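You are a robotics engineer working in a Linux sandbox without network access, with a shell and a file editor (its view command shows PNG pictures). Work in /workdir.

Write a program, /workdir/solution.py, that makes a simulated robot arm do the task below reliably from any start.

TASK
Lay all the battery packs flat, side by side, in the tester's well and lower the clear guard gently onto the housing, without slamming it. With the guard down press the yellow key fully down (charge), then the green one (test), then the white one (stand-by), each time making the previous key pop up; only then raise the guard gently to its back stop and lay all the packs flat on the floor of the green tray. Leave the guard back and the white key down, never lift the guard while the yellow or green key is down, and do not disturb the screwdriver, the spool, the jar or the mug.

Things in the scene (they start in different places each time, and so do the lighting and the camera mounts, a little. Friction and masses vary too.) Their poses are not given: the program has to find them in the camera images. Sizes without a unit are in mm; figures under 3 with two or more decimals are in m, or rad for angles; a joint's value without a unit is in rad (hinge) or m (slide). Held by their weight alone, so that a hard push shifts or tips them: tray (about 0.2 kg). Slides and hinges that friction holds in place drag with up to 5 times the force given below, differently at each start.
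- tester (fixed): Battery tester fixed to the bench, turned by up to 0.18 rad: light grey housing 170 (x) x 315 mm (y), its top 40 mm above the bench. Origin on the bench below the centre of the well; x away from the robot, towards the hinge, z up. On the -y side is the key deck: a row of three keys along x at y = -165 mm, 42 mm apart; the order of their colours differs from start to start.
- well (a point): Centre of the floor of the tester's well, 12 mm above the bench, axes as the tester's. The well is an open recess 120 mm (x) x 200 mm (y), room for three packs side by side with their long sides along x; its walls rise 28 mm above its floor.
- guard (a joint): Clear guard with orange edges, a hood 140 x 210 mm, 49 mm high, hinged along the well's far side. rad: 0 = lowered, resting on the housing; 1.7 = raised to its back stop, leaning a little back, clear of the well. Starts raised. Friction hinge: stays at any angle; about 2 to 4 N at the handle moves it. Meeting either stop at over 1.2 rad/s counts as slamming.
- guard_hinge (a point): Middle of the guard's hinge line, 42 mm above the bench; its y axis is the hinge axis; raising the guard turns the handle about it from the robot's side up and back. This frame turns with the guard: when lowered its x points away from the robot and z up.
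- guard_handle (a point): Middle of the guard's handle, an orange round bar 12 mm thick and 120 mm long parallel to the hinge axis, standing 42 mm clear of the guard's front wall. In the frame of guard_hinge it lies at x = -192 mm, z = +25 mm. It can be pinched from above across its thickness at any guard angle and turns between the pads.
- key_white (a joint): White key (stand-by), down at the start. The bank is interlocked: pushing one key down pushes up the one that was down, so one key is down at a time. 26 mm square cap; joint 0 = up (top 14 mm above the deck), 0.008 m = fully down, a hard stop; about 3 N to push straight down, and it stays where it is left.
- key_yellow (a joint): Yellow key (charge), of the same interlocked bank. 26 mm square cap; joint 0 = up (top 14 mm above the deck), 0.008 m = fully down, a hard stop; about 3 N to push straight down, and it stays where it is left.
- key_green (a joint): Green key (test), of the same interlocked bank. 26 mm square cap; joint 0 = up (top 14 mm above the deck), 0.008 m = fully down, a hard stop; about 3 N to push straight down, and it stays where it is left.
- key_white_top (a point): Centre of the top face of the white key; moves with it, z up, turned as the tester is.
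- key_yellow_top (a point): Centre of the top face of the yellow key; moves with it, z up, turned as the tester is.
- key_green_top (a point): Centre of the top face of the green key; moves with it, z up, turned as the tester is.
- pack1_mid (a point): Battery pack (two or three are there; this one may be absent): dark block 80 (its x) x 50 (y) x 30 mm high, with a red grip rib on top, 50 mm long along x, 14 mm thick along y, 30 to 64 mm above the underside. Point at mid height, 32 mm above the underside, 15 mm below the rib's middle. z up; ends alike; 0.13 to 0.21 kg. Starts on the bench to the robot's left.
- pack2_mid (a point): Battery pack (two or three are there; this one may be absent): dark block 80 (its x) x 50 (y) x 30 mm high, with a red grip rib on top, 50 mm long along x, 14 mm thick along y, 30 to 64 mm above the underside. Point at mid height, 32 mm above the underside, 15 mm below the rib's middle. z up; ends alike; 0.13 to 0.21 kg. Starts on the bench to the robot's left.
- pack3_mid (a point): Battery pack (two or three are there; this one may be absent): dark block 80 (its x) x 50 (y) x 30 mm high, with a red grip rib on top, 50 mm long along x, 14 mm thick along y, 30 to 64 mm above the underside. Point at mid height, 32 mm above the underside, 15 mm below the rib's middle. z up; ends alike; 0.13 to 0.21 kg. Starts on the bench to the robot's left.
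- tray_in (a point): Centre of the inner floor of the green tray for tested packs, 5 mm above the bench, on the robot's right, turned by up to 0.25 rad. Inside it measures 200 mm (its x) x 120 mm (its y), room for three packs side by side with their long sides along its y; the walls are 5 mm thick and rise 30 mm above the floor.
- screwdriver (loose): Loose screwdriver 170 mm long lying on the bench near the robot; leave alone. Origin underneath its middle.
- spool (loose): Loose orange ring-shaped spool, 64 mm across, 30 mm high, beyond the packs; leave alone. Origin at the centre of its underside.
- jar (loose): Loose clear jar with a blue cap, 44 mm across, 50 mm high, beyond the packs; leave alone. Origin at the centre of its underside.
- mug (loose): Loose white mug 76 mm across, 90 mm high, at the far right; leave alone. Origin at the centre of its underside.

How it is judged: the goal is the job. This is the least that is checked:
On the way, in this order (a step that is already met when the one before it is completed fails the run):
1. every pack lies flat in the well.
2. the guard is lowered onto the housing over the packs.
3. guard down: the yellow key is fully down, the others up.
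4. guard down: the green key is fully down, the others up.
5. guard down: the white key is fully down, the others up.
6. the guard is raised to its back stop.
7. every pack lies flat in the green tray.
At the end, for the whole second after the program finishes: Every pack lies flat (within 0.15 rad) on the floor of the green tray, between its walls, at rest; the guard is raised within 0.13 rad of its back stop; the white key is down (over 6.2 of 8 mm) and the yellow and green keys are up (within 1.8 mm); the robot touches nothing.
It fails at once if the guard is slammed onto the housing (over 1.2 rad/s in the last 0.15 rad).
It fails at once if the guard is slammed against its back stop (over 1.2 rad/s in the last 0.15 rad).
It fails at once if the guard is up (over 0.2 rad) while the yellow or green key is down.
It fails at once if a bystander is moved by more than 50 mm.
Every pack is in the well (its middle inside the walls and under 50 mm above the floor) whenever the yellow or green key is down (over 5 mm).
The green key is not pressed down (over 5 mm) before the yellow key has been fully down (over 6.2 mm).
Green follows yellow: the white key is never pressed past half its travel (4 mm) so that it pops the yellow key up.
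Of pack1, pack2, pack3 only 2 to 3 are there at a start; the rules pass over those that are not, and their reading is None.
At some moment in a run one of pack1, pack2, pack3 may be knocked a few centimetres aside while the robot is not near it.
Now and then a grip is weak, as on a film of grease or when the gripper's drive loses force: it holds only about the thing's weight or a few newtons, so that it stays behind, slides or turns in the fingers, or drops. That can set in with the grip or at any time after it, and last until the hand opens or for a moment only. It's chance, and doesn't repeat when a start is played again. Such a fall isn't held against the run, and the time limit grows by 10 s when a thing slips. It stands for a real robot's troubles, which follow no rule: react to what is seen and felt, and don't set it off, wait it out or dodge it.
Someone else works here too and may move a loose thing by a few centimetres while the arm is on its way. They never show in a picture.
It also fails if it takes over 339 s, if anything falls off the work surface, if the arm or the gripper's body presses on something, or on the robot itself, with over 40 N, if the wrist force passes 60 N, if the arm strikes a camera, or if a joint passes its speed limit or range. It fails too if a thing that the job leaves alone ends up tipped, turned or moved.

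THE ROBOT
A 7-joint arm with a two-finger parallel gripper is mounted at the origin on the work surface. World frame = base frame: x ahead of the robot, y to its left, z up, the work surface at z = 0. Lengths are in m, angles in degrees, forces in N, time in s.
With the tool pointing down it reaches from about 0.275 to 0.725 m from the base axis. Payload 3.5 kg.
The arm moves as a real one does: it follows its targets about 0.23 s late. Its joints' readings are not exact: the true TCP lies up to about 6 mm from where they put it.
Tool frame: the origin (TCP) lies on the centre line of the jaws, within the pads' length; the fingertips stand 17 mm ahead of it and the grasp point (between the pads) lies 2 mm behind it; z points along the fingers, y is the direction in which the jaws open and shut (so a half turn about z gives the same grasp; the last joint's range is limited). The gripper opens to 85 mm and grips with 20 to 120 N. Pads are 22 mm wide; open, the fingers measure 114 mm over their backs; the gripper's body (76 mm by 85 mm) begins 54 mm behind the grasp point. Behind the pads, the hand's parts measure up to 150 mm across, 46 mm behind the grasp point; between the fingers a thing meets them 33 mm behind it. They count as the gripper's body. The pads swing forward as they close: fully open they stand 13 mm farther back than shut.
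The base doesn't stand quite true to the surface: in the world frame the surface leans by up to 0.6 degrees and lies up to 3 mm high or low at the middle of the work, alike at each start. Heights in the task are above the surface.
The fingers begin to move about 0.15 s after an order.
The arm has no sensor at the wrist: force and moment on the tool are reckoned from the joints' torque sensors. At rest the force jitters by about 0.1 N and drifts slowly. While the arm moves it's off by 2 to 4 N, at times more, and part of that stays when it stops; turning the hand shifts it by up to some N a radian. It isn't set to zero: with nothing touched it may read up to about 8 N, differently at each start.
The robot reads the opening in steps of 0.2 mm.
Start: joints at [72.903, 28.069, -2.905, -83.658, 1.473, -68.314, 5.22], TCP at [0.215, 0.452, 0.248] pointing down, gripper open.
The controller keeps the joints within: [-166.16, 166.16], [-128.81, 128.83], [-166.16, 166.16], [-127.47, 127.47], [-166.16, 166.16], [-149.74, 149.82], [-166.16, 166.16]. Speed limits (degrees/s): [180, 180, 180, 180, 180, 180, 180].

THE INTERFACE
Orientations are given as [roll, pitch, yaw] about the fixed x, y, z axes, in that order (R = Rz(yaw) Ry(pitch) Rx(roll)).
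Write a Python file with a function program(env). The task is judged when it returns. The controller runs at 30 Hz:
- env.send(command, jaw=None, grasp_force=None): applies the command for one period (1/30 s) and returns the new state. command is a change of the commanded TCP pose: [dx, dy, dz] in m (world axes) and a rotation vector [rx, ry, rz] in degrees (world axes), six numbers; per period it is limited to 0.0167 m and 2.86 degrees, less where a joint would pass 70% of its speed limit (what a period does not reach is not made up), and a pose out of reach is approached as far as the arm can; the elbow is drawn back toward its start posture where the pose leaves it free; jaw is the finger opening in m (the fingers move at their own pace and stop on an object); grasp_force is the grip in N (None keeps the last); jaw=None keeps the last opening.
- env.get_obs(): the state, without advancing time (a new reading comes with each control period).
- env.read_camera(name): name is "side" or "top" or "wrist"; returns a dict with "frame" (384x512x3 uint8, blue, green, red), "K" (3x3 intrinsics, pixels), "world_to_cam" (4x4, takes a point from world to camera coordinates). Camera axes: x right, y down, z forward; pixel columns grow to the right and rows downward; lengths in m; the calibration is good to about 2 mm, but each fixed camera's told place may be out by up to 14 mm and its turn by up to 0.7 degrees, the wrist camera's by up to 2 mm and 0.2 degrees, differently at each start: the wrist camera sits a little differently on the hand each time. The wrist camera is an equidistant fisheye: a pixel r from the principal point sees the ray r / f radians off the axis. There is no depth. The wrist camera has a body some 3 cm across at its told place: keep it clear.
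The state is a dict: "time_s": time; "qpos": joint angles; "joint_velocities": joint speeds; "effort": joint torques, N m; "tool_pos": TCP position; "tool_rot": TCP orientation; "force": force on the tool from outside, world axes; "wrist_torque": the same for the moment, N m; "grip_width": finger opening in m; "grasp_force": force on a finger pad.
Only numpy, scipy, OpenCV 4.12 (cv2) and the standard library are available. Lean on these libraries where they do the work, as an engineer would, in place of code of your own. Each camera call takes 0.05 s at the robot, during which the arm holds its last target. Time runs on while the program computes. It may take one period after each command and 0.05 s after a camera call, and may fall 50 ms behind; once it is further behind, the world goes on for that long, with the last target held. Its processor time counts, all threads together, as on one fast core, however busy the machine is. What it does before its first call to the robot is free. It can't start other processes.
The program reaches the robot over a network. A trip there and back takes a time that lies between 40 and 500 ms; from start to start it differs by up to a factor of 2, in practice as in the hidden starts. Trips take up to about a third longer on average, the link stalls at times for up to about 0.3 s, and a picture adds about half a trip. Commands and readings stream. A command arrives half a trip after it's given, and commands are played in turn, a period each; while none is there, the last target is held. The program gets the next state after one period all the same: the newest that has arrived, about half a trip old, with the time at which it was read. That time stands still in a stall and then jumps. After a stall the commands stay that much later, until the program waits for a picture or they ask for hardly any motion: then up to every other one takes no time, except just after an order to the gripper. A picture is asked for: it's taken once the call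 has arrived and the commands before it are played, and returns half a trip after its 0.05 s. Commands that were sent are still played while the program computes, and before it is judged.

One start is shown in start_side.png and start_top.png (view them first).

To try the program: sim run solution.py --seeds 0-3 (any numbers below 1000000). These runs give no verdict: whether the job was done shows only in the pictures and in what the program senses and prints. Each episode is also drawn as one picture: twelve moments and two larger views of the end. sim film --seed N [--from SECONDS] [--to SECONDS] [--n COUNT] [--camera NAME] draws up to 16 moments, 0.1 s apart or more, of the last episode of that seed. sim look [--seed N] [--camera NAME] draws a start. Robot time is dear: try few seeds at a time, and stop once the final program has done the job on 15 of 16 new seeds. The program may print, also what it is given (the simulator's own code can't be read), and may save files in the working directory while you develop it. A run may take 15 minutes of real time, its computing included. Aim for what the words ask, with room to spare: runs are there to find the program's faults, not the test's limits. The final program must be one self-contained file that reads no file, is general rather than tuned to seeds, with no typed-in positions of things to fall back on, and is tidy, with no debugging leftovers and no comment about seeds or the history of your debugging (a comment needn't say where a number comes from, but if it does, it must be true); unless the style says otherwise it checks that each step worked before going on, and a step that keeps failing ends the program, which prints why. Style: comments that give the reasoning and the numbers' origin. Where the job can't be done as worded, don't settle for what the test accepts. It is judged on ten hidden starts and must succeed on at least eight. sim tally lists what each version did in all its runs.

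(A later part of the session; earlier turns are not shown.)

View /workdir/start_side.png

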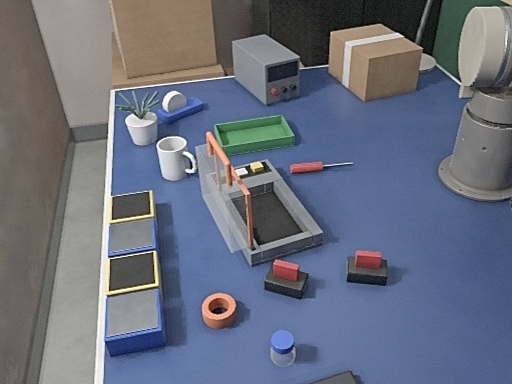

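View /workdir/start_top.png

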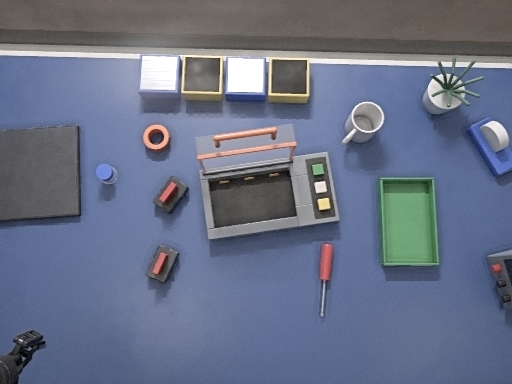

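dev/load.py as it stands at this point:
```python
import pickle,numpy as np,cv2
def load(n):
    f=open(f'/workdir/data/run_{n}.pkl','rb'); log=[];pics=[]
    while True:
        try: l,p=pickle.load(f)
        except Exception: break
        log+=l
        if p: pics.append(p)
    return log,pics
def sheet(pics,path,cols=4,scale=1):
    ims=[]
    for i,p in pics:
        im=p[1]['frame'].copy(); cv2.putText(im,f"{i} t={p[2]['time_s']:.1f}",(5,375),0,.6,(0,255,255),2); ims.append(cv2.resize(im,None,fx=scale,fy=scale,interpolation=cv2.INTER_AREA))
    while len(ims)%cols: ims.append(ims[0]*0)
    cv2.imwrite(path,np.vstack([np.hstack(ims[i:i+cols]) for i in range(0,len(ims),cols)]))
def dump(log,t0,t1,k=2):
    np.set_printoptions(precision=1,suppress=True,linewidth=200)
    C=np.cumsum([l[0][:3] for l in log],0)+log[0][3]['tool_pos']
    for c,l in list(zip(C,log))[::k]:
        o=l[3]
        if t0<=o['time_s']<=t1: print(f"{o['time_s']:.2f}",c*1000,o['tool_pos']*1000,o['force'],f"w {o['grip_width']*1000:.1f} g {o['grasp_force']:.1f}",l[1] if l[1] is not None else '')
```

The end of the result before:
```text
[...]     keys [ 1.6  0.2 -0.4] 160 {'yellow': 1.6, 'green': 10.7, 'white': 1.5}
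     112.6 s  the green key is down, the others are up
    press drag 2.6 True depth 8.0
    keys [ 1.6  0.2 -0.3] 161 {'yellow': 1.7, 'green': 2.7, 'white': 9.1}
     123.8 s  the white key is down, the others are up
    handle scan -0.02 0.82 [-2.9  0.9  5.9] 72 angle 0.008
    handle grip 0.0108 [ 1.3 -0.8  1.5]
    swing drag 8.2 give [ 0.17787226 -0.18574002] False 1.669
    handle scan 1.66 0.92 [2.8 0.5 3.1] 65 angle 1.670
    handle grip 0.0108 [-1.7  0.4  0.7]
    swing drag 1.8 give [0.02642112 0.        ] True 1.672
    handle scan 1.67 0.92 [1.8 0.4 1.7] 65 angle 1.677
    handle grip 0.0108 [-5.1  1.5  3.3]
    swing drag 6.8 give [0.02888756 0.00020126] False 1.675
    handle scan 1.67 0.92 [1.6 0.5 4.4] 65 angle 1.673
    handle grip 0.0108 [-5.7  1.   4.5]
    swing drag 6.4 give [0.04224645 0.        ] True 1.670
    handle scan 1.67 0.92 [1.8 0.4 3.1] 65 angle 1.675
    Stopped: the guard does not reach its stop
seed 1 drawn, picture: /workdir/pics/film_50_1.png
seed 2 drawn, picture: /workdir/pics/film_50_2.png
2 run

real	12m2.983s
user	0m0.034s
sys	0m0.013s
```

```bash
cd /workdir; python3 - <<'E'
import sys; sys.path.insert(0,'dev')
from load import *
log,pics=load(63503)
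print([(i,round(p[2]['time_s'],1)) for i,p in enumerate(pics)])
print('slip');dump(log,26,29,3)
print('lower');dump(log,58,88,10)
print('key');dump(log,93,102,6)
print('raise');dump(log,126,200,24)
E
```

View /workdir/pics/film_50_2.png

```text
[(0, 0.2), (1, 3.8), (2, 4.7), (3, 6.7), (4, 8.0), (5, 10.0), (6, 11.2), (7, 13.7), (8, 21.2), (9, 22.6), (10, 23.9), (11, 25.2), (12, 27.4), (13, 28.6), (14, 30.6), (15, 32.0), (16, 33.3), (17, 35.4), (18, 36.6), (19, 39.2), (20, 41.1), (21, 42.6), (22, 51.3), (23, 54.1), (24, 57.0), (25, 81.6), (26, 89.8), (27, 91.5), (28, 102.8), (29, 112.6), (30, 123.8), (31, 125.6), (32, 181.9), (33, 230.3), (34, 278.8), (35, 326.8)]
slip
26.00 [418.  237.7  54.5] [419.6 237.9  82. ] [-2.2 -1.7 -3.4] w 40.0 g 0.0 
26.09 [418.  237.7  52. ] [419.6 237.8  75.5] [-1.9 -2.4 -4.6] w 40.0 g 0.0 
26.20 [418.  237.7  51.8] [419.4 237.7  68.1] [-3.3 -3.3 -4.3] w 40.0 g 0.0 
26.31 [418.  237.7  51.8] [419.3 237.7  62.1] [-3.9 -3.2 -6.5] w 40.0 g 0.0 
26.37 [418.  237.7  51.8] [419.2 237.7  59.8] [-4.3 -2.9 -5.6] w 40.0 g 0.0 
26.37 [418.  237.7  51.8] [419.2 237.7  59.8] [-4.3 -2.9 -5.6] w 40.0 g 0.0 
26.58 [418.  237.7  51.8] [419.4 237.9  56.7] [-4.3 -3.8 -5.7] w 40.0 g 0.0 
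26.72 [418.  237.7  51.8] [419.4 238.   56.4] [-4.4 -4.3 -5.6] w 40.0 g 0.0 
26.81 [418.  237.7  51.8] [419.4 237.9  56.2] [-4.5 -4.3 -5.4] w 32.9 g 0.0 
26.91 [418.  237.7  51.8] [419.3 237.9  56.1] [-4.4 -4.3 -5.2] w 17.9 g 0.0 
27.01 [418.  237.7  51.8] [419.4 238.   56.2] [-5.7 -3.4  0.9] w 13.4 g 27.1 
27.12 [418.  237.7  51.8] [419.5 238.1  56.2] [-4.4 -4.1 -3.4] w 13.4 g 26.3 
27.52 [418.  237.7  55.8] [419.  237.9  55.8] [-4.3 -3.6 -5.2] w 13.9 g 3.9 
27.62 [418.  237.7  66.1] [419.  237.9  55.8] [-4.3 -3.7 -5.2] w 13.9 g 3.9 
27.73 [418.  237.7  79.9] [419.1 237.8  55.8] [-4.1 -3.2 -5.7] w 13.9 g 3.1 
27.82 [418.  237.7  94.6] [417.7 236.5  57.2] [-3.6 -3.  -7. ] w 13.9 g 3.0 
27.92 [418.  237.7 107.5] [417.2 236.1  64. ] [-3.9 -3.  -7.6] w 13.9 g 4.0 
28.01 [418.  237.7 116. ] [418.2 236.4  74.5] [-2.5 -2.2 -7.5] w 13.8 g 4.0 
28.09 [418.  237.7 117.9] [419.1 237.2  86. ] [-2.7 -1.7 -7.3] w 9.0 g 0.0 
28.23 [418.  237.7 117.9] [419.5 237.9 103.6] [-4.1 -2.2 -5.4] w 0.0 g 0.0 
28.32 [418.  237.7 117.9] [419.7 238.1 113.7] [-3.2 -2.1 -5.5] w 0.0 g 0.0 
28.68 [418.  237.7 117.9] [419.3 237.  121.5] [-1.7 -3.  -6.1] w 0.0 g 0.0 0.04
28.81 [418.  237.7 121.8] [419.1 237.6 121.8] [-1.5 -3.1 -5.3] w 0.0 g 0.0 
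28.90 [418.  237.7 131.2] [419.  237.9 121.8] [-1.5 -2.9 -5.1] w 0.0 g 0.0 
lower
58.12 [687.8  26.3 235.3] [684.5  27.9 266.2] [-5.4  1.2 -4.3] w 32.0 g 0.0 
58.44 [689.4  26.2 227.2] [687.9  26.8 245.4] [-3.4 -0.5 -5.7] w 32.0 g 0.0 
58.79 [689.4  26.2 227.2] [690.4  26.3 232.4] [-4.6  0.2 -4.8] w 32.0 g 0.0 
59.12 [689.4  26.2 227.2] [690.4  26.3 229.9] [-4.   0.7 -5.5] w 32.0 g 0.0 
59.46 [689.4  26.2 227.2] [690.7  26.3 231.2] [-3.9  0.5 -5.1] w 32.0 g 0.0 
59.79 [689.4  26.2 227.2] [690.7  26.3 231.3] [-4.   0.4 -5.1] w 32.0 g 0.0 
60.13 [689.4  26.2 227.2] [690.7  26.3 231.3] [-4.1  0.5 -5.1] w 32.0 g 0.0 
60.46 [689.4  26.2 227.2] [690.7  26.3 231.3] [-4.1  0.5 -5.1] w 32.0 g 0.0 
60.79 [689.4  26.2 227.2] [690.7  26.3 231.3] [-4.   0.5 -5.1] w 32.0 g 0.0 
61.10 [689.4  26.2 227.2] [690.7  26.3 231.3] [-4.1  0.4 -5.2] w 32.0 g 0.0 
61.45 [689.4  26.2 227.2] [690.6  26.3 231.4] [-4.7 -0.1 -5.9] w 10.8 g 34.7 
61.79 [689.4  26.2 227.2] [690.6  26.3 231.4] [-5.9  0.3 -3.6] w 10.8 g 35.0 
62.13 [688.1  26.3 227.5] [690.6  26.3 231.3] [-6.5  0.4 -3. ] w 10.8 g 35.0 
62.45 [684.2  26.7 228.1] [690.5  26.3 231.4] [ 0.8 -0.8 -8.3] w 10.8 g 34.4 
62.79 [677.9  27.5 229.1] [687.5  26.6 232. ] [  2.    0.5 -10.1] w 10.8 g 34.3 
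63.08 [669.5  28.4 229.9] [683.3  27.1 232.8] [  3.3   1.2 -10. ] w 10.8 g 34.3 
63.46 [659.1  29.6 230.5] [674.8  28.1 234.3] [ 5.1  0.1 -9. ] w 10.8 g 34.1 
63.79 [646.9  31.  230.5] [665.3  29.2 235.5] [ 5.6 -0.3 -7.2] w 10.8 g 34.1 
64.12 [633.4  32.5 229.5] [654.1  30.5 236.4] [ 4.1  0.1 -6.7] w 10.8 g 33.9 
64.46 [618.6  34.2 227.4] [641.5  32.  236.5] [ 5.8 -0.1 -1.7] w 10.8 g 34.1 
64.80 [603.   35.9 223.8] [627.3  33.7 235.7] [ 4.6 -0.3  3.3] w 10.8 g 34.1 
65.12 [587.   37.7 218.7] [612.9  35.3 233.1] [2.8 1.3 6. ] w 10.8 g 34.7 
65.46 [570.9  39.5 212. ] [596.5  37.2 228.4] [1.8 0.9 4.7] w 10.8 g 35.1 
65.79 [555.2  41.3 203.6] [580.1  39.2 222. ] [-1.3  2.2  7.9] w 10.8 g 36.1 
66.12 [540.1  43.  193.7] [563.9  41.1 213.9] [-3.4  2.8 10.1] w 10.8 g 36.6 
66.45 [526.   44.6 182.4] [548.6  42.9 204.3] [-4.9  1.8 12.3] w 10.8 g 37.4 
66.78 [513.1  46.  170.1] [534.   44.6 193.4] [-7.6  3.5 10.6] w 10.8 g 37.9 
67.12 [501.7  47.3 157. ] [520.2  46.3 180.8] [-6.5  3.1  6.9] w 10.8 g 38.1 
67.46 [492.   48.4 143.4] [508.9  47.6 168.8] [-6.2  2.   6.1] w 10.8 g 38.4 
67.79 [483.9  49.3 129.8] [498.2  48.9 154.9] [-8.7  3.9  8.4] w 10.8 g 39.0 
68.12 [477.3  50.  116.7] [489.   50.  140.9] [-9.9  3.3  8.3] w 10.8 g 39.5 
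68.47 [472.2  50.5 104.4] [481.4  50.9 127. ] [-11.    4.2   6.3] w 10.8 g 40.0 
68.79 [468.4  51.   93.3] [475.7  51.6 114.5] [-13.3   4.4   7.1] w 10.8 g 40.3 
69.12 [465.7  51.2  83.7] [471.1  52.2 102.8] [-13.2   3.    5.2] w 10.8 g 40.7 
69.45 [463.9  51.4  76. ] [467.9  52.6  92.9] [-16.    4.1   5.6] w 10.8 g 40.9 
69.80 [462.7  51.6  70.4] [465.5  52.8  84.1] [-16.3   3.9   5.3] w 10.8 g 41.1 
70.11 [462.   51.6  67.2] [464.2  53.   78.3] [-16.4   3.7   4.1] w 10.8 g 41.3 
70.46 [461.8  51.7  66.5] [463.3  53.1  74.2] [-16.2   4.1   4.5] w 10.8 g 41.4 
70.78 [461.8  51.7  66.5] [463.   53.2  72.9] [-14.6   3.7   5.2] w 10.8 g 41.4 
71.12 [461.8  51.7  66.5] [463.   53.2  72.7] [-12.3   4.    4.7] w 10.8 g 41.3 
71.46 [461.8  51.7  66.5] [462.9  53.2  72.6] [-10.7   4.5   4.5] w 10.8 g 41.3 
71.79 [461.8  51.7  66.5] [462.9  53.2  72.5] [-11.    4.5   4.7] w 10.8 g 41.3 
72.10 [461.8  51.7  66.5] [462.9  53.2  72.5] [-11.3   4.5   5. ] w 10.8 g 41.3 
72.46 [461.8  51.7  66.5] [462.9  53.2  72.5] [-11.6   4.5   5.1] w 10.8 g 41.3 
72.78 [461.8  51.7  66.4] [462.9  53.2  72.4] [-11.8   4.6   5.3] w 10.8 g 41.3 
73.12 [461.7  51.7  65.5] [462.9  53.2  72.3] [-11.4   4.7   5.3] w 10.8 g 41.3 
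73.46 [461.5  51.7  64.7] [462.7  53.2  71.5] [-11.3   4.5   5.1] w 10.8 g 41.3 
73.78 [461.4  51.7  64. ] [462.6  53.2  70.8] [-12.2   4.7   4.7] w 10.8 g 41.3 
74.13 [461.3  51.7  63.3] [462.5  53.2  70.1] [-13.    4.6   5.9] w 10.8 g 41.4 
74.45 [461.2  51.7  62.6] [462.4  53.2  69.5] [-13.5   4.6   6.1] w 10.8 g 41.4 
74.79 [461.1  51.7  62. ] [462.3  53.2  68.8] [-14.7   4.7   5.9] w 10.8 g 41.4 
75.12 [461.   51.7  61.3] [462.2  53.3  68.2] [-15.5   4.6   6.1] w 10.8 g 41.5 
75.47 [460.9  51.8  60.7] [462.1  53.3  67.5] [-16.4   4.2   5.8] w 10.8 g 41.5 
75.78 [460.8  51.8  60.1] [462.   53.3  66.9] [-16.9   3.9   6.1] w 10.8 g 41.5 
76.13 [460.7  51.8  59.5] [461.9  53.3  66.3] [-16.7   3.4   4.3] w 10.8 g 41.3 
76.46 [460.7  51.8  59. ] [461.8  53.3  65.6] [-16.6   3.6   5.9] w 10.8 g 41.5 
76.80 [460.6  51.8  58.2] [461.7  53.3  65.1] [-16.8   3.8   5.5] w 10.8 g 41.6 
77.13 [460.5  51.8  57.5] [461.6  53.3  64.3] [-16.5   3.8   4.9] w 10.8 g 41.6 
77.45 [460.4  51.8  56.9] [461.5  53.4  63.7] [-16.2   3.8   5.2] w 10.8 g 41.6 
77.78 [460.3  51.8  56.2] [461.4  53.4  63.1] [-16.    3.7   5.5] w 10.8 g 41.6 
78.12 [460.2  51.8  55.5] [461.3  53.4  62.4] [-16.1   3.9   4.3] w 10.8 g 41.6 
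78.46 [460.1  51.9  54.9] [461.2  53.4  61.7] [-15.3   3.2   4.1] w 10.8 g 41.6 
78.79 [460.   51.9  54.3] [461.1  53.4  61.1] [-15.5   3.4   3.9] w 10.8 g 41.6 
79.12 [459.9  51.9  53.6] [461.   53.4  60.4] [-15.4   3.5   3.9] w 10.8 g 41.7 
79.46 [459.9  51.9  53.6] [462.4  53.3  59.7] [-4.2 -0.8 -4.9] w 15.6 g 0.0 
79.75 [459.9  51.9  53.6] [461.6  52.4  59.1] [-13.    2.4   3.6] w 31.9 g 0.0 
80.12 [459.8  51.9  80.8] [461.6  52.4  59.2] [-10.4   2.2   0.6] w 31.9 g 0.0 
80.45 [460.   53.3 104.7] [461.3  52.1  82.7] [-2.3  0.1 -6.3] w 32.0 g 0.0 
80.79 [465.4  78.3 124.1] [461.3  54.2 107.5] [-3.5  0.2 -7.3] w 32.0 g 0.0 
81.12 [466.   81.4 126.5] [466.5  75.4 126.1] [-4.  -2.2 -5.3] w 32.0 g 0.0 
81.69 [465.7  80.  125.4] [467.2  81.4 130.5] [-3.2 -1.4 -6.8] w 32.0 g 0.0 
82.03 [460.5  56.2 106. ] [468.5  80.5 130.2] [-3.2 -0.3 -5.9] w 32.0 g 0.0 
82.38 [459.9  53.3  96. ] [462.1  58.7 111.6] [-3.5 -0.2 -5.2] w 32.0 g 0.0 
82.70 [459.9  53.3  73.3] [461.7  53.5 101.9] [-3.1 -0.6 -5. ] w 32.0 g 0.0 
83.04 [459.9  53.2  63.7] [461.1  53.3  79.9] [-4.   0.4 -5.4] w 32.0 g 0.0 
83.38 [459.9  53.2  63.7] [461.2  53.4  68.8] [-4.6  1.6 -5.6] w 32.0 g 0.0 
83.71 [459.9  53.2  63.7] [461.3  53.5  68. ] [-4.8  1.9 -6.1] w 32.0 g 0.0 
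84.04 [459.9  53.2  63.7] [460.8  53.6  67.7] [-12.7   1.8  -1.1] w 11.3 g 13.0 
84.35 [459.9  53.2  63.7] [460.8  53.6  67.7] [-7.6  2.  -1.8] w 10.8 g 35.2 
84.69 [461.7  52.2  63.4] [460.8  53.5  67.7] [-7.5  3.6  0.9] w 10.8 g 35.5 
85.02 [462.9  51.5  63.2] [460.9  53.5  67.5] [-12.3   5.8  11.5] w 10.8 g 36.7 
85.38 [462.9  51.5  63.2] [461.   53.4  67.4] [-18.3  12.   19.3] w 10.8 g 37.6 
85.70 [462.9  51.5  63.2] [461.   53.4  67.4] [-18.9  12.1  20.1] w 10.8 g 37.6 
86.04 [462.9  51.5  63.2] [461.   53.4  67.4] [-19.1  12.   20.3] w 10.8 g 37.7 
86.38 [462.9  51.5  63.2] [461.   53.4  67.4] [-19.2  12.1  20.5] w 10.8 g 37.7 
86.70 [462.9  51.5  63.2] [461.   53.4  67.4] [-19.2  11.5  20.8] w 10.8 g 37.7 
87.05 [462.9  51.5  63.2] [461.   53.4  67.4] [-19.1  11.4  21.1] w 10.8 g 37.8 
87.37 [462.9  51.5  63.2] [461.   53.4  67.4] [-19.3  11.6  21.3] w 10.8 g 37.8 
87.72 [462.9  51.5  63.2] [462.4  52.8  67. ] [-4.6  0.2 -5.8] w 16.8 g 0.0 
key
93.04 [ 602.1 -130.4   70.8] [ 602.  -129.8   85.2] [-3.3  1.  -5.1] w 0.0 g 0.0 
93.23 [ 602.1 -130.4   70.8] [ 603.5 -129.9   77.2] [-3.6  0.5 -5.2] w 0.0 g 0.0 
93.43 [ 602.1 -130.4   70.8] [ 603.6 -130.2   75.8] [-3.2  0.1 -4.7] w 0.0 g 0.0 
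93.63 [ 602.1 -130.4   70.8] [ 603.4 -130.2   75.1] [-3.7  0.  -4.9] w 0.0 g 0.0 
93.84 [ 602.1 -130.4   70.6] [ 603.2 -130.2   74.6] [-3.7 -0.4 -4.9] w 0.0 g 0.0 
94.04 [ 602.1 -130.4   69.2] [ 603.  -130.1   74.1] [-4.  -0.3 -4.9] w 0.0 g 0.0 
94.24 [ 602.1 -130.4   67. ] [ 603.  -130.2   73.6] [-3.8 -0.3 -4.8] w 0.0 g 0.0 
94.43 [ 602.1 -130.4   64.8] [ 603.4 -130.2   73.1] [-3.7 -0.6 -4.4] w 0.0 g 0.0 
94.53 [ 602.1 -130.4   63.2] [ 603.7 -130.2   72.8] [-3.8 -0.2 -4. ] w 0.0 g 0.0 
94.84 [ 602.1 -130.4   62.8] [ 603.6 -130.2   69.7] [-4.   0.5 -1.4] w 0.0 g 1.1 
95.04 [ 602.1 -130.4   62.8] [ 603.6 -130.2   68.3] [-3.2  0.3 -1. ] w 0.0 g 1.2 
95.22 [ 602.1 -130.4   62.8] [ 603.6 -130.2   67.4] [-2.7  0.7 -1.1] w 0.0 g 1.2 
95.44 [ 602.1 -130.4   62.4] [ 603.6 -130.2   67. ] [-1.9  1.  -1.3] w 0.0 g 1.2 
95.64 [ 602.1 -130.4   61.6] [ 603.6 -130.2   66.7] [-1.1  0.7 -1.5] w 0.0 g 1.3 
95.84 [ 602.1 -130.4   61.3] [ 603.5 -130.2   66.4] [-1.3  0.3 -1.5] w 0.0 g 1.3 
96.04 [ 602.1 -130.4   61. ] [ 603.5 -130.2   66.1] [-1.5  0.5 -1.3] w 0.0 g 1.3 
96.24 [ 602.1 -130.4   60.7] [ 603.5 -130.2   65.6] [-0.9  0.2 -1.1] w 0.0 g 1.3 
96.45 [ 602.1 -130.4   60. ] [ 603.4 -130.2   65.1] [-0.7 -0.2 -1.2] w 0.0 g 1.3 
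96.65 [ 602.1 -130.4   59.6] [ 603.4 -130.2   64.6] [-0.8 -0.2 -1.5] w 0.0 g 1.4 
96.83 [ 602.1 -130.4   59.1] [ 603.4 -130.2   64.2] [-0.9 -0.4 -1.8] w 0.0 g 1.4 
97.03 [ 602.1 -130.4   58.6] [ 603.4 -130.2   63.7] [-1.  -0.1 -1.8] w 0.0 g 1.4 
97.25 [ 602.1 -130.4   58. ] [ 603.4 -130.2   63.1] [-0.8 -0.6 -1.7] w 0.0 g 1.5 
97.44 [ 602.1 -130.4   57.6] [ 603.4 -130.2   62.6] [-1.4 -0.7 -1.4] w 0.0 g 1.5 
97.64 [ 602.1 -130.4   57.2] [ 603.4 -130.2   62.3] [-2.  -0.3  1. ] w 0.0 g 2.7 
97.83 [ 602.1 -130.4   57. ] [ 603.4 -130.2   62.1] [-2.9  0.1  3.5] w 0.0 g 4.0 
98.05 [ 602.1 -130.4   56.8] [ 603.4 -130.2   62. ] [-3.8  0.6  6.2] w 0.0 g 5.4 
98.23 [ 602.1 -130.4   56.8] [ 603.5 -130.2   62. ] [-4.3  0.8  7.8] w 0.0 g 6.2 
98.44 [ 602.1 -130.4   56.7] [ 603.5 -130.2   61.9] [-4.7  1.   9. ] w 0.0 g 6.7 
98.64 [ 602.1 -130.4   56.7] [ 603.5 -130.2   61.9] [-4.9  1.2  9.9] w 0.0 g 7.2 
98.85 [ 602.1 -130.4   56.6] [ 603.5 -130.2   61.9] [-5.1  1.4 10.8] w 0.0 g 7.6 
99.05 [ 602.1 -130.4   56.5] [ 603.5 -130.2   61.9] [-5.4  1.5 11.7] w 0.0 g 8.1 
99.23 [ 602.1 -130.4   56.5] [ 603.5 -130.2   61.9] [-5.6  1.7 12.4] w 0.0 g 8.4 
99.45 [ 602.1 -130.4   56.4] [ 603.5 -130.2   61.9] [-5.8  1.7 13.1] w 0.0 g 8.7 
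99.64 [ 602.1 -130.4   56.4] [ 603.5 -130.2   61.9] [-6.   1.8 13.8] w 0.0 g 9.1 
99.83 [ 602.1 -130.4   56.3] [ 603.5 -130.2   61.8] [-6.3  2.  14.3] w 0.0 g 9.4 
100.04 [ 602.1 -130.4   56.2] [ 603.5 -130.2   61.8] [-6.5  2.2 14.9] w 0.0 g 9.7 
100.24 [ 602.1 -130.4   61. ] [ 603.5 -130.2   61.8] [-6.6  2.2 15.4] w 0.0 g 9.9 
100.44 [ 602.1 -130.4   83.6] [ 603.5 -130.2   61.8] [-6.8  2.2 16. ] w 0.0 g 10.2 
100.63 [ 602.1 -130.4  104. ] [ 599.4 -129.7   65. ] [-2.9 -0.2 -7.5] w 0.0 g 0.0 
100.85 [ 595.2 -129.6  105.8] [ 603.1 -130.8   92.3] [-4.3  0.4 -6.2] w 0.0 g 0.0 
101.04 [ 572.2 -126.9  105.7] [ 603.4 -130.4  106.6] [-4.5 -0.7 -6.3] w 0.0 g 0.0 
101.24 [ 558.4 -125.2  105.7] [ 591.2 -129.   108.7] [-3.4  0.2 -5.8] w 0.0 g 0.0 
101.43 [ 544.6 -118.5  108.5] [ 572.  -126.8  110. ] [-2.4 -0.2 -6.2] w 0.0 g 0.0 
101.63 [ 513.6 -103.6  114.6] [ 560.1 -124.6  110.5] [-1.9 -0.8 -5.1] w 0.0 g 0.0 
101.83 [481.3 -88.  121.1] [ 541.3 -115.8  113.4] [-3.  -0.5 -5.2] w 0.0 g 0.0 
raise
126.50 [459.8  53.3  80.8] [461.8  54.4 105.9] [-2.8  0.1 -6.3] w 32.0 g 0.0 
127.28 [459.8  53.3  63.3] [461.2  53.4  68.3] [-4.   0.4 -4.9] w 32.0 g 0.0 
128.10 [459.8  53.3  63.3] [460.7  53.2  67.2] [-2.8  0.  -3.6] w 10.8 g 35.2 
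128.88 [460.3  53.2  67.5] [460.8  53.3  67.4] [ -3.8  -2.  -10.7] w 10.8 g 34.4 
129.70 [463.3  52.8  84.6] [462.6  53.1  79.4] [ -2.3  -5.9 -15.3] w 10.8 g 34.2 
130.51 [471.2  51.8 111.5] [468.2  52.4 102.6] [ -2.6  -5.1 -15.9] w 10.8 g 33.4 
131.29 [487.   49.9 143.6] [479.8  51.  132.2] [  0.6  -6.5 -17.4] w 10.8 g 32.3 
132.10 [511.7  46.9 175.6] [499.4  48.6 165. ] [ -2.6  -3.9 -18.9] w 10.8 g 31.3 
132.88 [544.1  43.1 202.7] [525.7  45.4 194. ] [-18.3   0.1  -3.1] w 10.8 g 31.9 
133.71 [581.   38.7 221.6] [563.4  40.9 221. ] [-20.4   0.8   8.5] w 10.8 g 32.1 
134.50 [617.7  34.4 231.3] [601.3  36.5 234.7] [-14.5   0.2   4.6] w 10.8 g 32.4 
135.30 [649.6  30.7 233.1] [636.4  32.4 239.9] [-12.5  -1.1   2.8] w 10.8 g 32.7 
136.10 [672.6  27.9 230.9] [664.3  29.2 239.1] [-11.2  -1.3   1.1] w 10.8 g 33.1 
136.91 [684.   26.6 228.7] [681.6  27.2 236.4] [-10.8   0.4   1.5] w 10.8 g 33.7 
137.69 [684.8  26.5 228.6] [686.2  26.6 235.4] [-10.6   0.3   1.5] w 10.8 g 33.8 
138.51 [684.8  26.5 228.6] [687.   26.5 235.2] [-10.3   0.7   1.1] w 10.8 g 33.8 
139.31 [684.8  26.5 228.6] [687.4  26.5 235.1] [-10.    0.7   3.1] w 10.8 g 34.0 
140.10 [685.9  26.4 228.3] [687.7  26.5 235. ] [-9.7  0.4  3. ] w 10.8 g 34.1 
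140.89 [686.2  26.3 228.2] [687.9  26.4 235. ] [-9.9  0.6  3.3] w 10.8 g 34.1 
141.70 [686.4  26.3 228.2] [688.1  26.4 234.9] [-9.5  0.4  3.5] w 10.8 g 34.1 
142.50 [686.6  26.3 228.1] [688.3  26.4 234.9] [-9.3 -0.1  2.9] w 10.8 g 34.1 
143.29 [686.9  26.3 228.1] [688.4  26.4 234.9] [-9.6 -0.3  2.1] w 10.8 g 34.0 
144.10 [687.1  26.2 228. ] [688.5  26.4 234.9] [-9.7 -0.3  1.4] w 10.8 g 33.9 
144.91 [687.3  26.2 227.9] [688.6  26.4 234.9] [-10.1  -0.5  -0.4] w 10.8 g 33.8 
145.56 [687.5  26.2 227.9] [688.9  26.3 234.8] [-10.2  -0.6   0.8] w 10.8 g 33.8 
146.49 [687.8  26.2 227.8] [689.1  26.3 234.8] [-10.1  -0.5   0.9] w 10.8 g 33.8 
147.30 [688.   26.1 227.8] [689.4  26.3 234.7] [-10.   -0.2   1.2] w 10.8 g 33.8 
148.10 [688.2  26.1 227.7] [689.6  26.2 234.7] [-10.1  -0.3   1. ] w 10.8 g 33.8 
148.88 [688.5  26.1 227.7] [689.8  26.2 234.6] [-10.4  -0.2   1. ] w 10.8 g 33.9 
149.68 [688.7  26.1 227.6] [690.   26.2 234.6] [-10.5  -0.2   1. ] w 10.8 g 33.9 
150.51 [688.9  26.  227.6] [690.3  26.2 234.5] [-10.8  -0.5   1.2] w 10.8 g 33.9 
151.31 [689.2  26.  227.5] [690.5  26.1 234.4] [-10.2  -1.2   0.6] w 10.8 g 33.9 
152.10 [689.4  26.  227.5] [690.8  26.1 234.4] [-10.6  -1.8   0.3] w 10.8 g 33.9 
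152.89 [689.6  25.9 227.4] [691.   26.1 234.3] [-10.8  -1.5   0.6] w 10.8 g 33.9 
153.70 [689.9  25.9 227.3] [691.3  26.  234.2] [-10.5  -1.9   0.6] w 10.8 g 33.9 
154.50 [690.1  25.9 227.3] [691.5  26.  234.2] [-10.6  -1.5   0.3] w 10.8 g 33.9 
155.30 [690.3  25.9 227.2] [691.7  26.  234.1] [-10.4  -1.8   0.3] w 10.8 g 33.9 
156.09 [690.6  25.8 227.2] [691.9  26.  234. ] [-10.1  -2.1   1.8] w 10.8 g 34.0 
156.88 [690.8  25.8 227.1] [692.1  25.9 234. ] [-10.5  -1.6   0.5] w 10.8 g 33.9 
157.68 [691.   25.8 227.1] [692.4  25.9 233.9] [-10.5  -1.1   0.7] w 10.8 g 33.9 
158.51 [691.3  25.8 227. ] [692.6  25.9 233.9] [-10.5  -1.    0.7] w 10.8 g 33.9 
159.31 [691.5  25.7 227. ] [692.8  25.9 233.8] [-10.2  -0.7   1.1] w 10.8 g 33.9 
160.11 [691.7  25.7 226.9] [693.1  25.8 233.8] [-10.3  -0.9   1.3] w 10.8 g 33.9 
160.90 [692.   25.7 226.8] [693.3  25.8 233.7] [-10.4  -1.5   1.5] w 10.8 g 33.9 
161.70 [692.2  25.6 226.8] [693.5  25.8 233.7] [-10.2  -1.5   1.5] w 10.8 g 33.9 
162.50 [692.4  25.6 226.7] [693.8  25.7 233.6] [-10.5  -1.2   1. ] w 10.8 g 33.9 
163.30 [692.7  25.6 226.7] [694.   25.7 233.5] [-10.5  -0.9   1.1] w 10.8 g 33.9 
164.10 [692.9  25.6 226.6] [694.2  25.7 233.5] [-10.6  -1.4   1.4] w 10.8 g 33.9 
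164.90 [693.1  25.5 226.6] [694.4  25.7 233.4] [-10.9  -1.8   1.2] w 10.8 g 33.9 
165.70 [693.3  25.5 226.5] [694.7  25.6 233.4] [-10.2  -1.4   1.1] w 10.8 g 33.9 
166.50 [693.6  25.5 226.5] [695.   25.6 233.3] [-10.5  -1.    1.1] w 10.8 g 33.9 
167.29 [693.8  25.5 226.4] [695.2  25.6 233.2] [-10.6  -0.9   0.8] w 10.8 g 33.9 
168.11 [694.   25.4 226.4] [695.4  25.6 233.2] [-9.6 -1.4 -0.7] w 10.8 g 33.8 
168.90 [694.3  25.4 226.3] [695.6  25.5 233.1] [-10.   -1.7   0.9] w 10.8 g 34.0 
169.69 [694.5  25.4 226.2] [695.8  25.5 233. ] [-9.7 -2.   0.7] w 10.8 g 33.9 
170.48 [694.7  25.4 226.2] [696.   25.5 233. ] [-10.   -1.7   0.7] w 10.8 g 34.0 
171.30 [695.   25.3 226.1] [696.3  25.5 232.9] [-9.9 -2.1  0.6] w 10.8 g 34.0 
172.10 [695.2  25.3 226.1] [696.5  25.4 232.9] [-9.9 -1.8  0.7] w 10.8 g 34.0 
172.89 [695.4  25.3 226. ] [696.7  25.4 232.8] [-9.8 -1.7  0.5] w 10.8 g 34.0 
173.71 [695.7  25.2 226. ] [697.   25.4 232.7] [-10.1  -1.4   0.4] w 10.8 g 34.0 
174.49 [695.9  25.2 225.9] [697.2  25.4 232.7] [-10.   -1.6   0.3] w 10.8 g 34.0 
175.30 [696.1  25.2 225.9] [697.4  25.3 232.6] [-9.9 -2.   0.6] w 10.8 g 34.0 
176.09 [696.4  25.2 225.8] [697.7  25.3 232.5] [-9.9 -1.2  0.4] w 10.8 g 34.0 
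176.90 [696.6  25.1 225.8] [697.9  25.3 232.5] [-10.   -1.5   0.8] w 10.8 g 34.0 
177.70 [696.8  25.1 225.7] [698.2  25.2 232.4] [-10.2  -1.5   0.9] w 10.8 g 34.0 
178.50 [697.1  25.1 225.6] [698.3  25.2 232.4] [-10.2  -1.2   0.8] w 10.8 g 34.0 
179.30 [697.3  25.1 225.6] [698.6  25.2 232.3] [-10.4  -1.1   0.2] w 10.8 g 34.0 
180.09 [697.3  25.1 225.6] [698.9  25.3 230.3] [-4.  -0.4 -5.3] w 32.0 g 0.0 
180.91 [687.1  38.1 280.3] [691.1  26.3 270.1] [-3.8  0.3 -6.3] w 32.0 g 0.0 
181.93 [687.1  56.  288.9] [688.3  56.2 293. ] [-4.2  0.6 -6.5] w 32.0 g 0.0 
182.74 [692.8  26.  253.4] [690.6  30.5 275.6] [-3.3 -0.  -5.2] w 32.0 g 0.0 
183.55 [697.9  25.4 229. ] [698.3  25.7 235.6] [-3.8 -0.5 -4.6] w 32.0 g 0.0 
184.35 [697.9  25.4 229. ] [699.   25.5 233. ] [-5.8  0.7  0.1] w 10.8 g 34.9 
185.14 [685.3  26.6 228.4] [699.   25.4 233. ] [1.6 1.1 1.5] w 10.8 g 34.8 
185.94 [684.8  26.7 228.4] [690.7  26.4 234.9] [6.3 1.1 4.8] w 10.8 g 35.2 
186.75 [684.8  26.7 228.4] [690.6  26.4 235. ] [6.3 1.  4.6] w 10.8 g 35.2 
187.54 [684.8  26.7 228.4] [690.5  26.4 235. ] [6.6 1.5 4.5] w 10.8 g 35.2 
188.35 [685.8  26.6 228.1] [690.5  26.4 235. ] [5.  1.3 2.4] w 10.8 g 35.0 
189.14 [686.1  26.5 228.1] [690.5  26.4 235. ] [3.6 1.5 3.2] w 10.8 g 35.1 
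189.94 [686.3  26.5 228. ] [690.5  26.4 235. ] [2.6 1.8 4.3] w 10.8 g 35.2 
190.74 [686.5  26.5 228. ] [690.6  26.4 235. ] [1.3 2.  5.5] w 10.8 g 35.4 
191.54 [686.8  26.5 227.9] [690.6  26.4 235. ] [0.  2.4 6.4] w 10.8 g 35.5 
192.33 [687.   26.4 227.9] [690.6  26.4 235. ] [-1.2  2.6  7.3] w 10.8 g 35.6 
193.14 [687.2  26.4 227.8] [690.6  26.4 234.9] [-2.4  2.7  8.4] w 10.8 g 35.7 
193.93 [687.5  26.4 227.8] [690.8  26.4 234.9] [-3.1  2.5  8.8] w 10.8 g 35.8 
194.74 [687.7  26.4 227.7] [690.9  26.4 234.9] [-3.4  2.5  8.8] w 10.8 g 35.8 
195.54 [687.9  26.3 227.7] [691.1  26.4 234.8] [-3.5  1.5  9. ] w 10.8 g 35.8 
196.33 [688.2  26.3 227.6] [691.3  26.3 234.8] [-3.5  1.2  9.1] w 10.8 g 35.8 
197.07 [688.4  26.3 227.5] [691.5  26.3 234.7] [-3.7  1.1  9.6] w 10.8 g 35.8 
197.94 [688.6  26.2 227.5] [691.8  26.3 234.7] [-4.1  0.9  9.6] w 10.8 g 35.8 
198.74 [688.8  26.2 227.4] [692.   26.3 234.6] [-4.2  1.   9.7] w 10.8 g 35.8 
199.52 [689.1  26.2 227.4] [692.2  26.2 234.6] [-4.3  0.4  9.7] w 10.8 g 35.8
```

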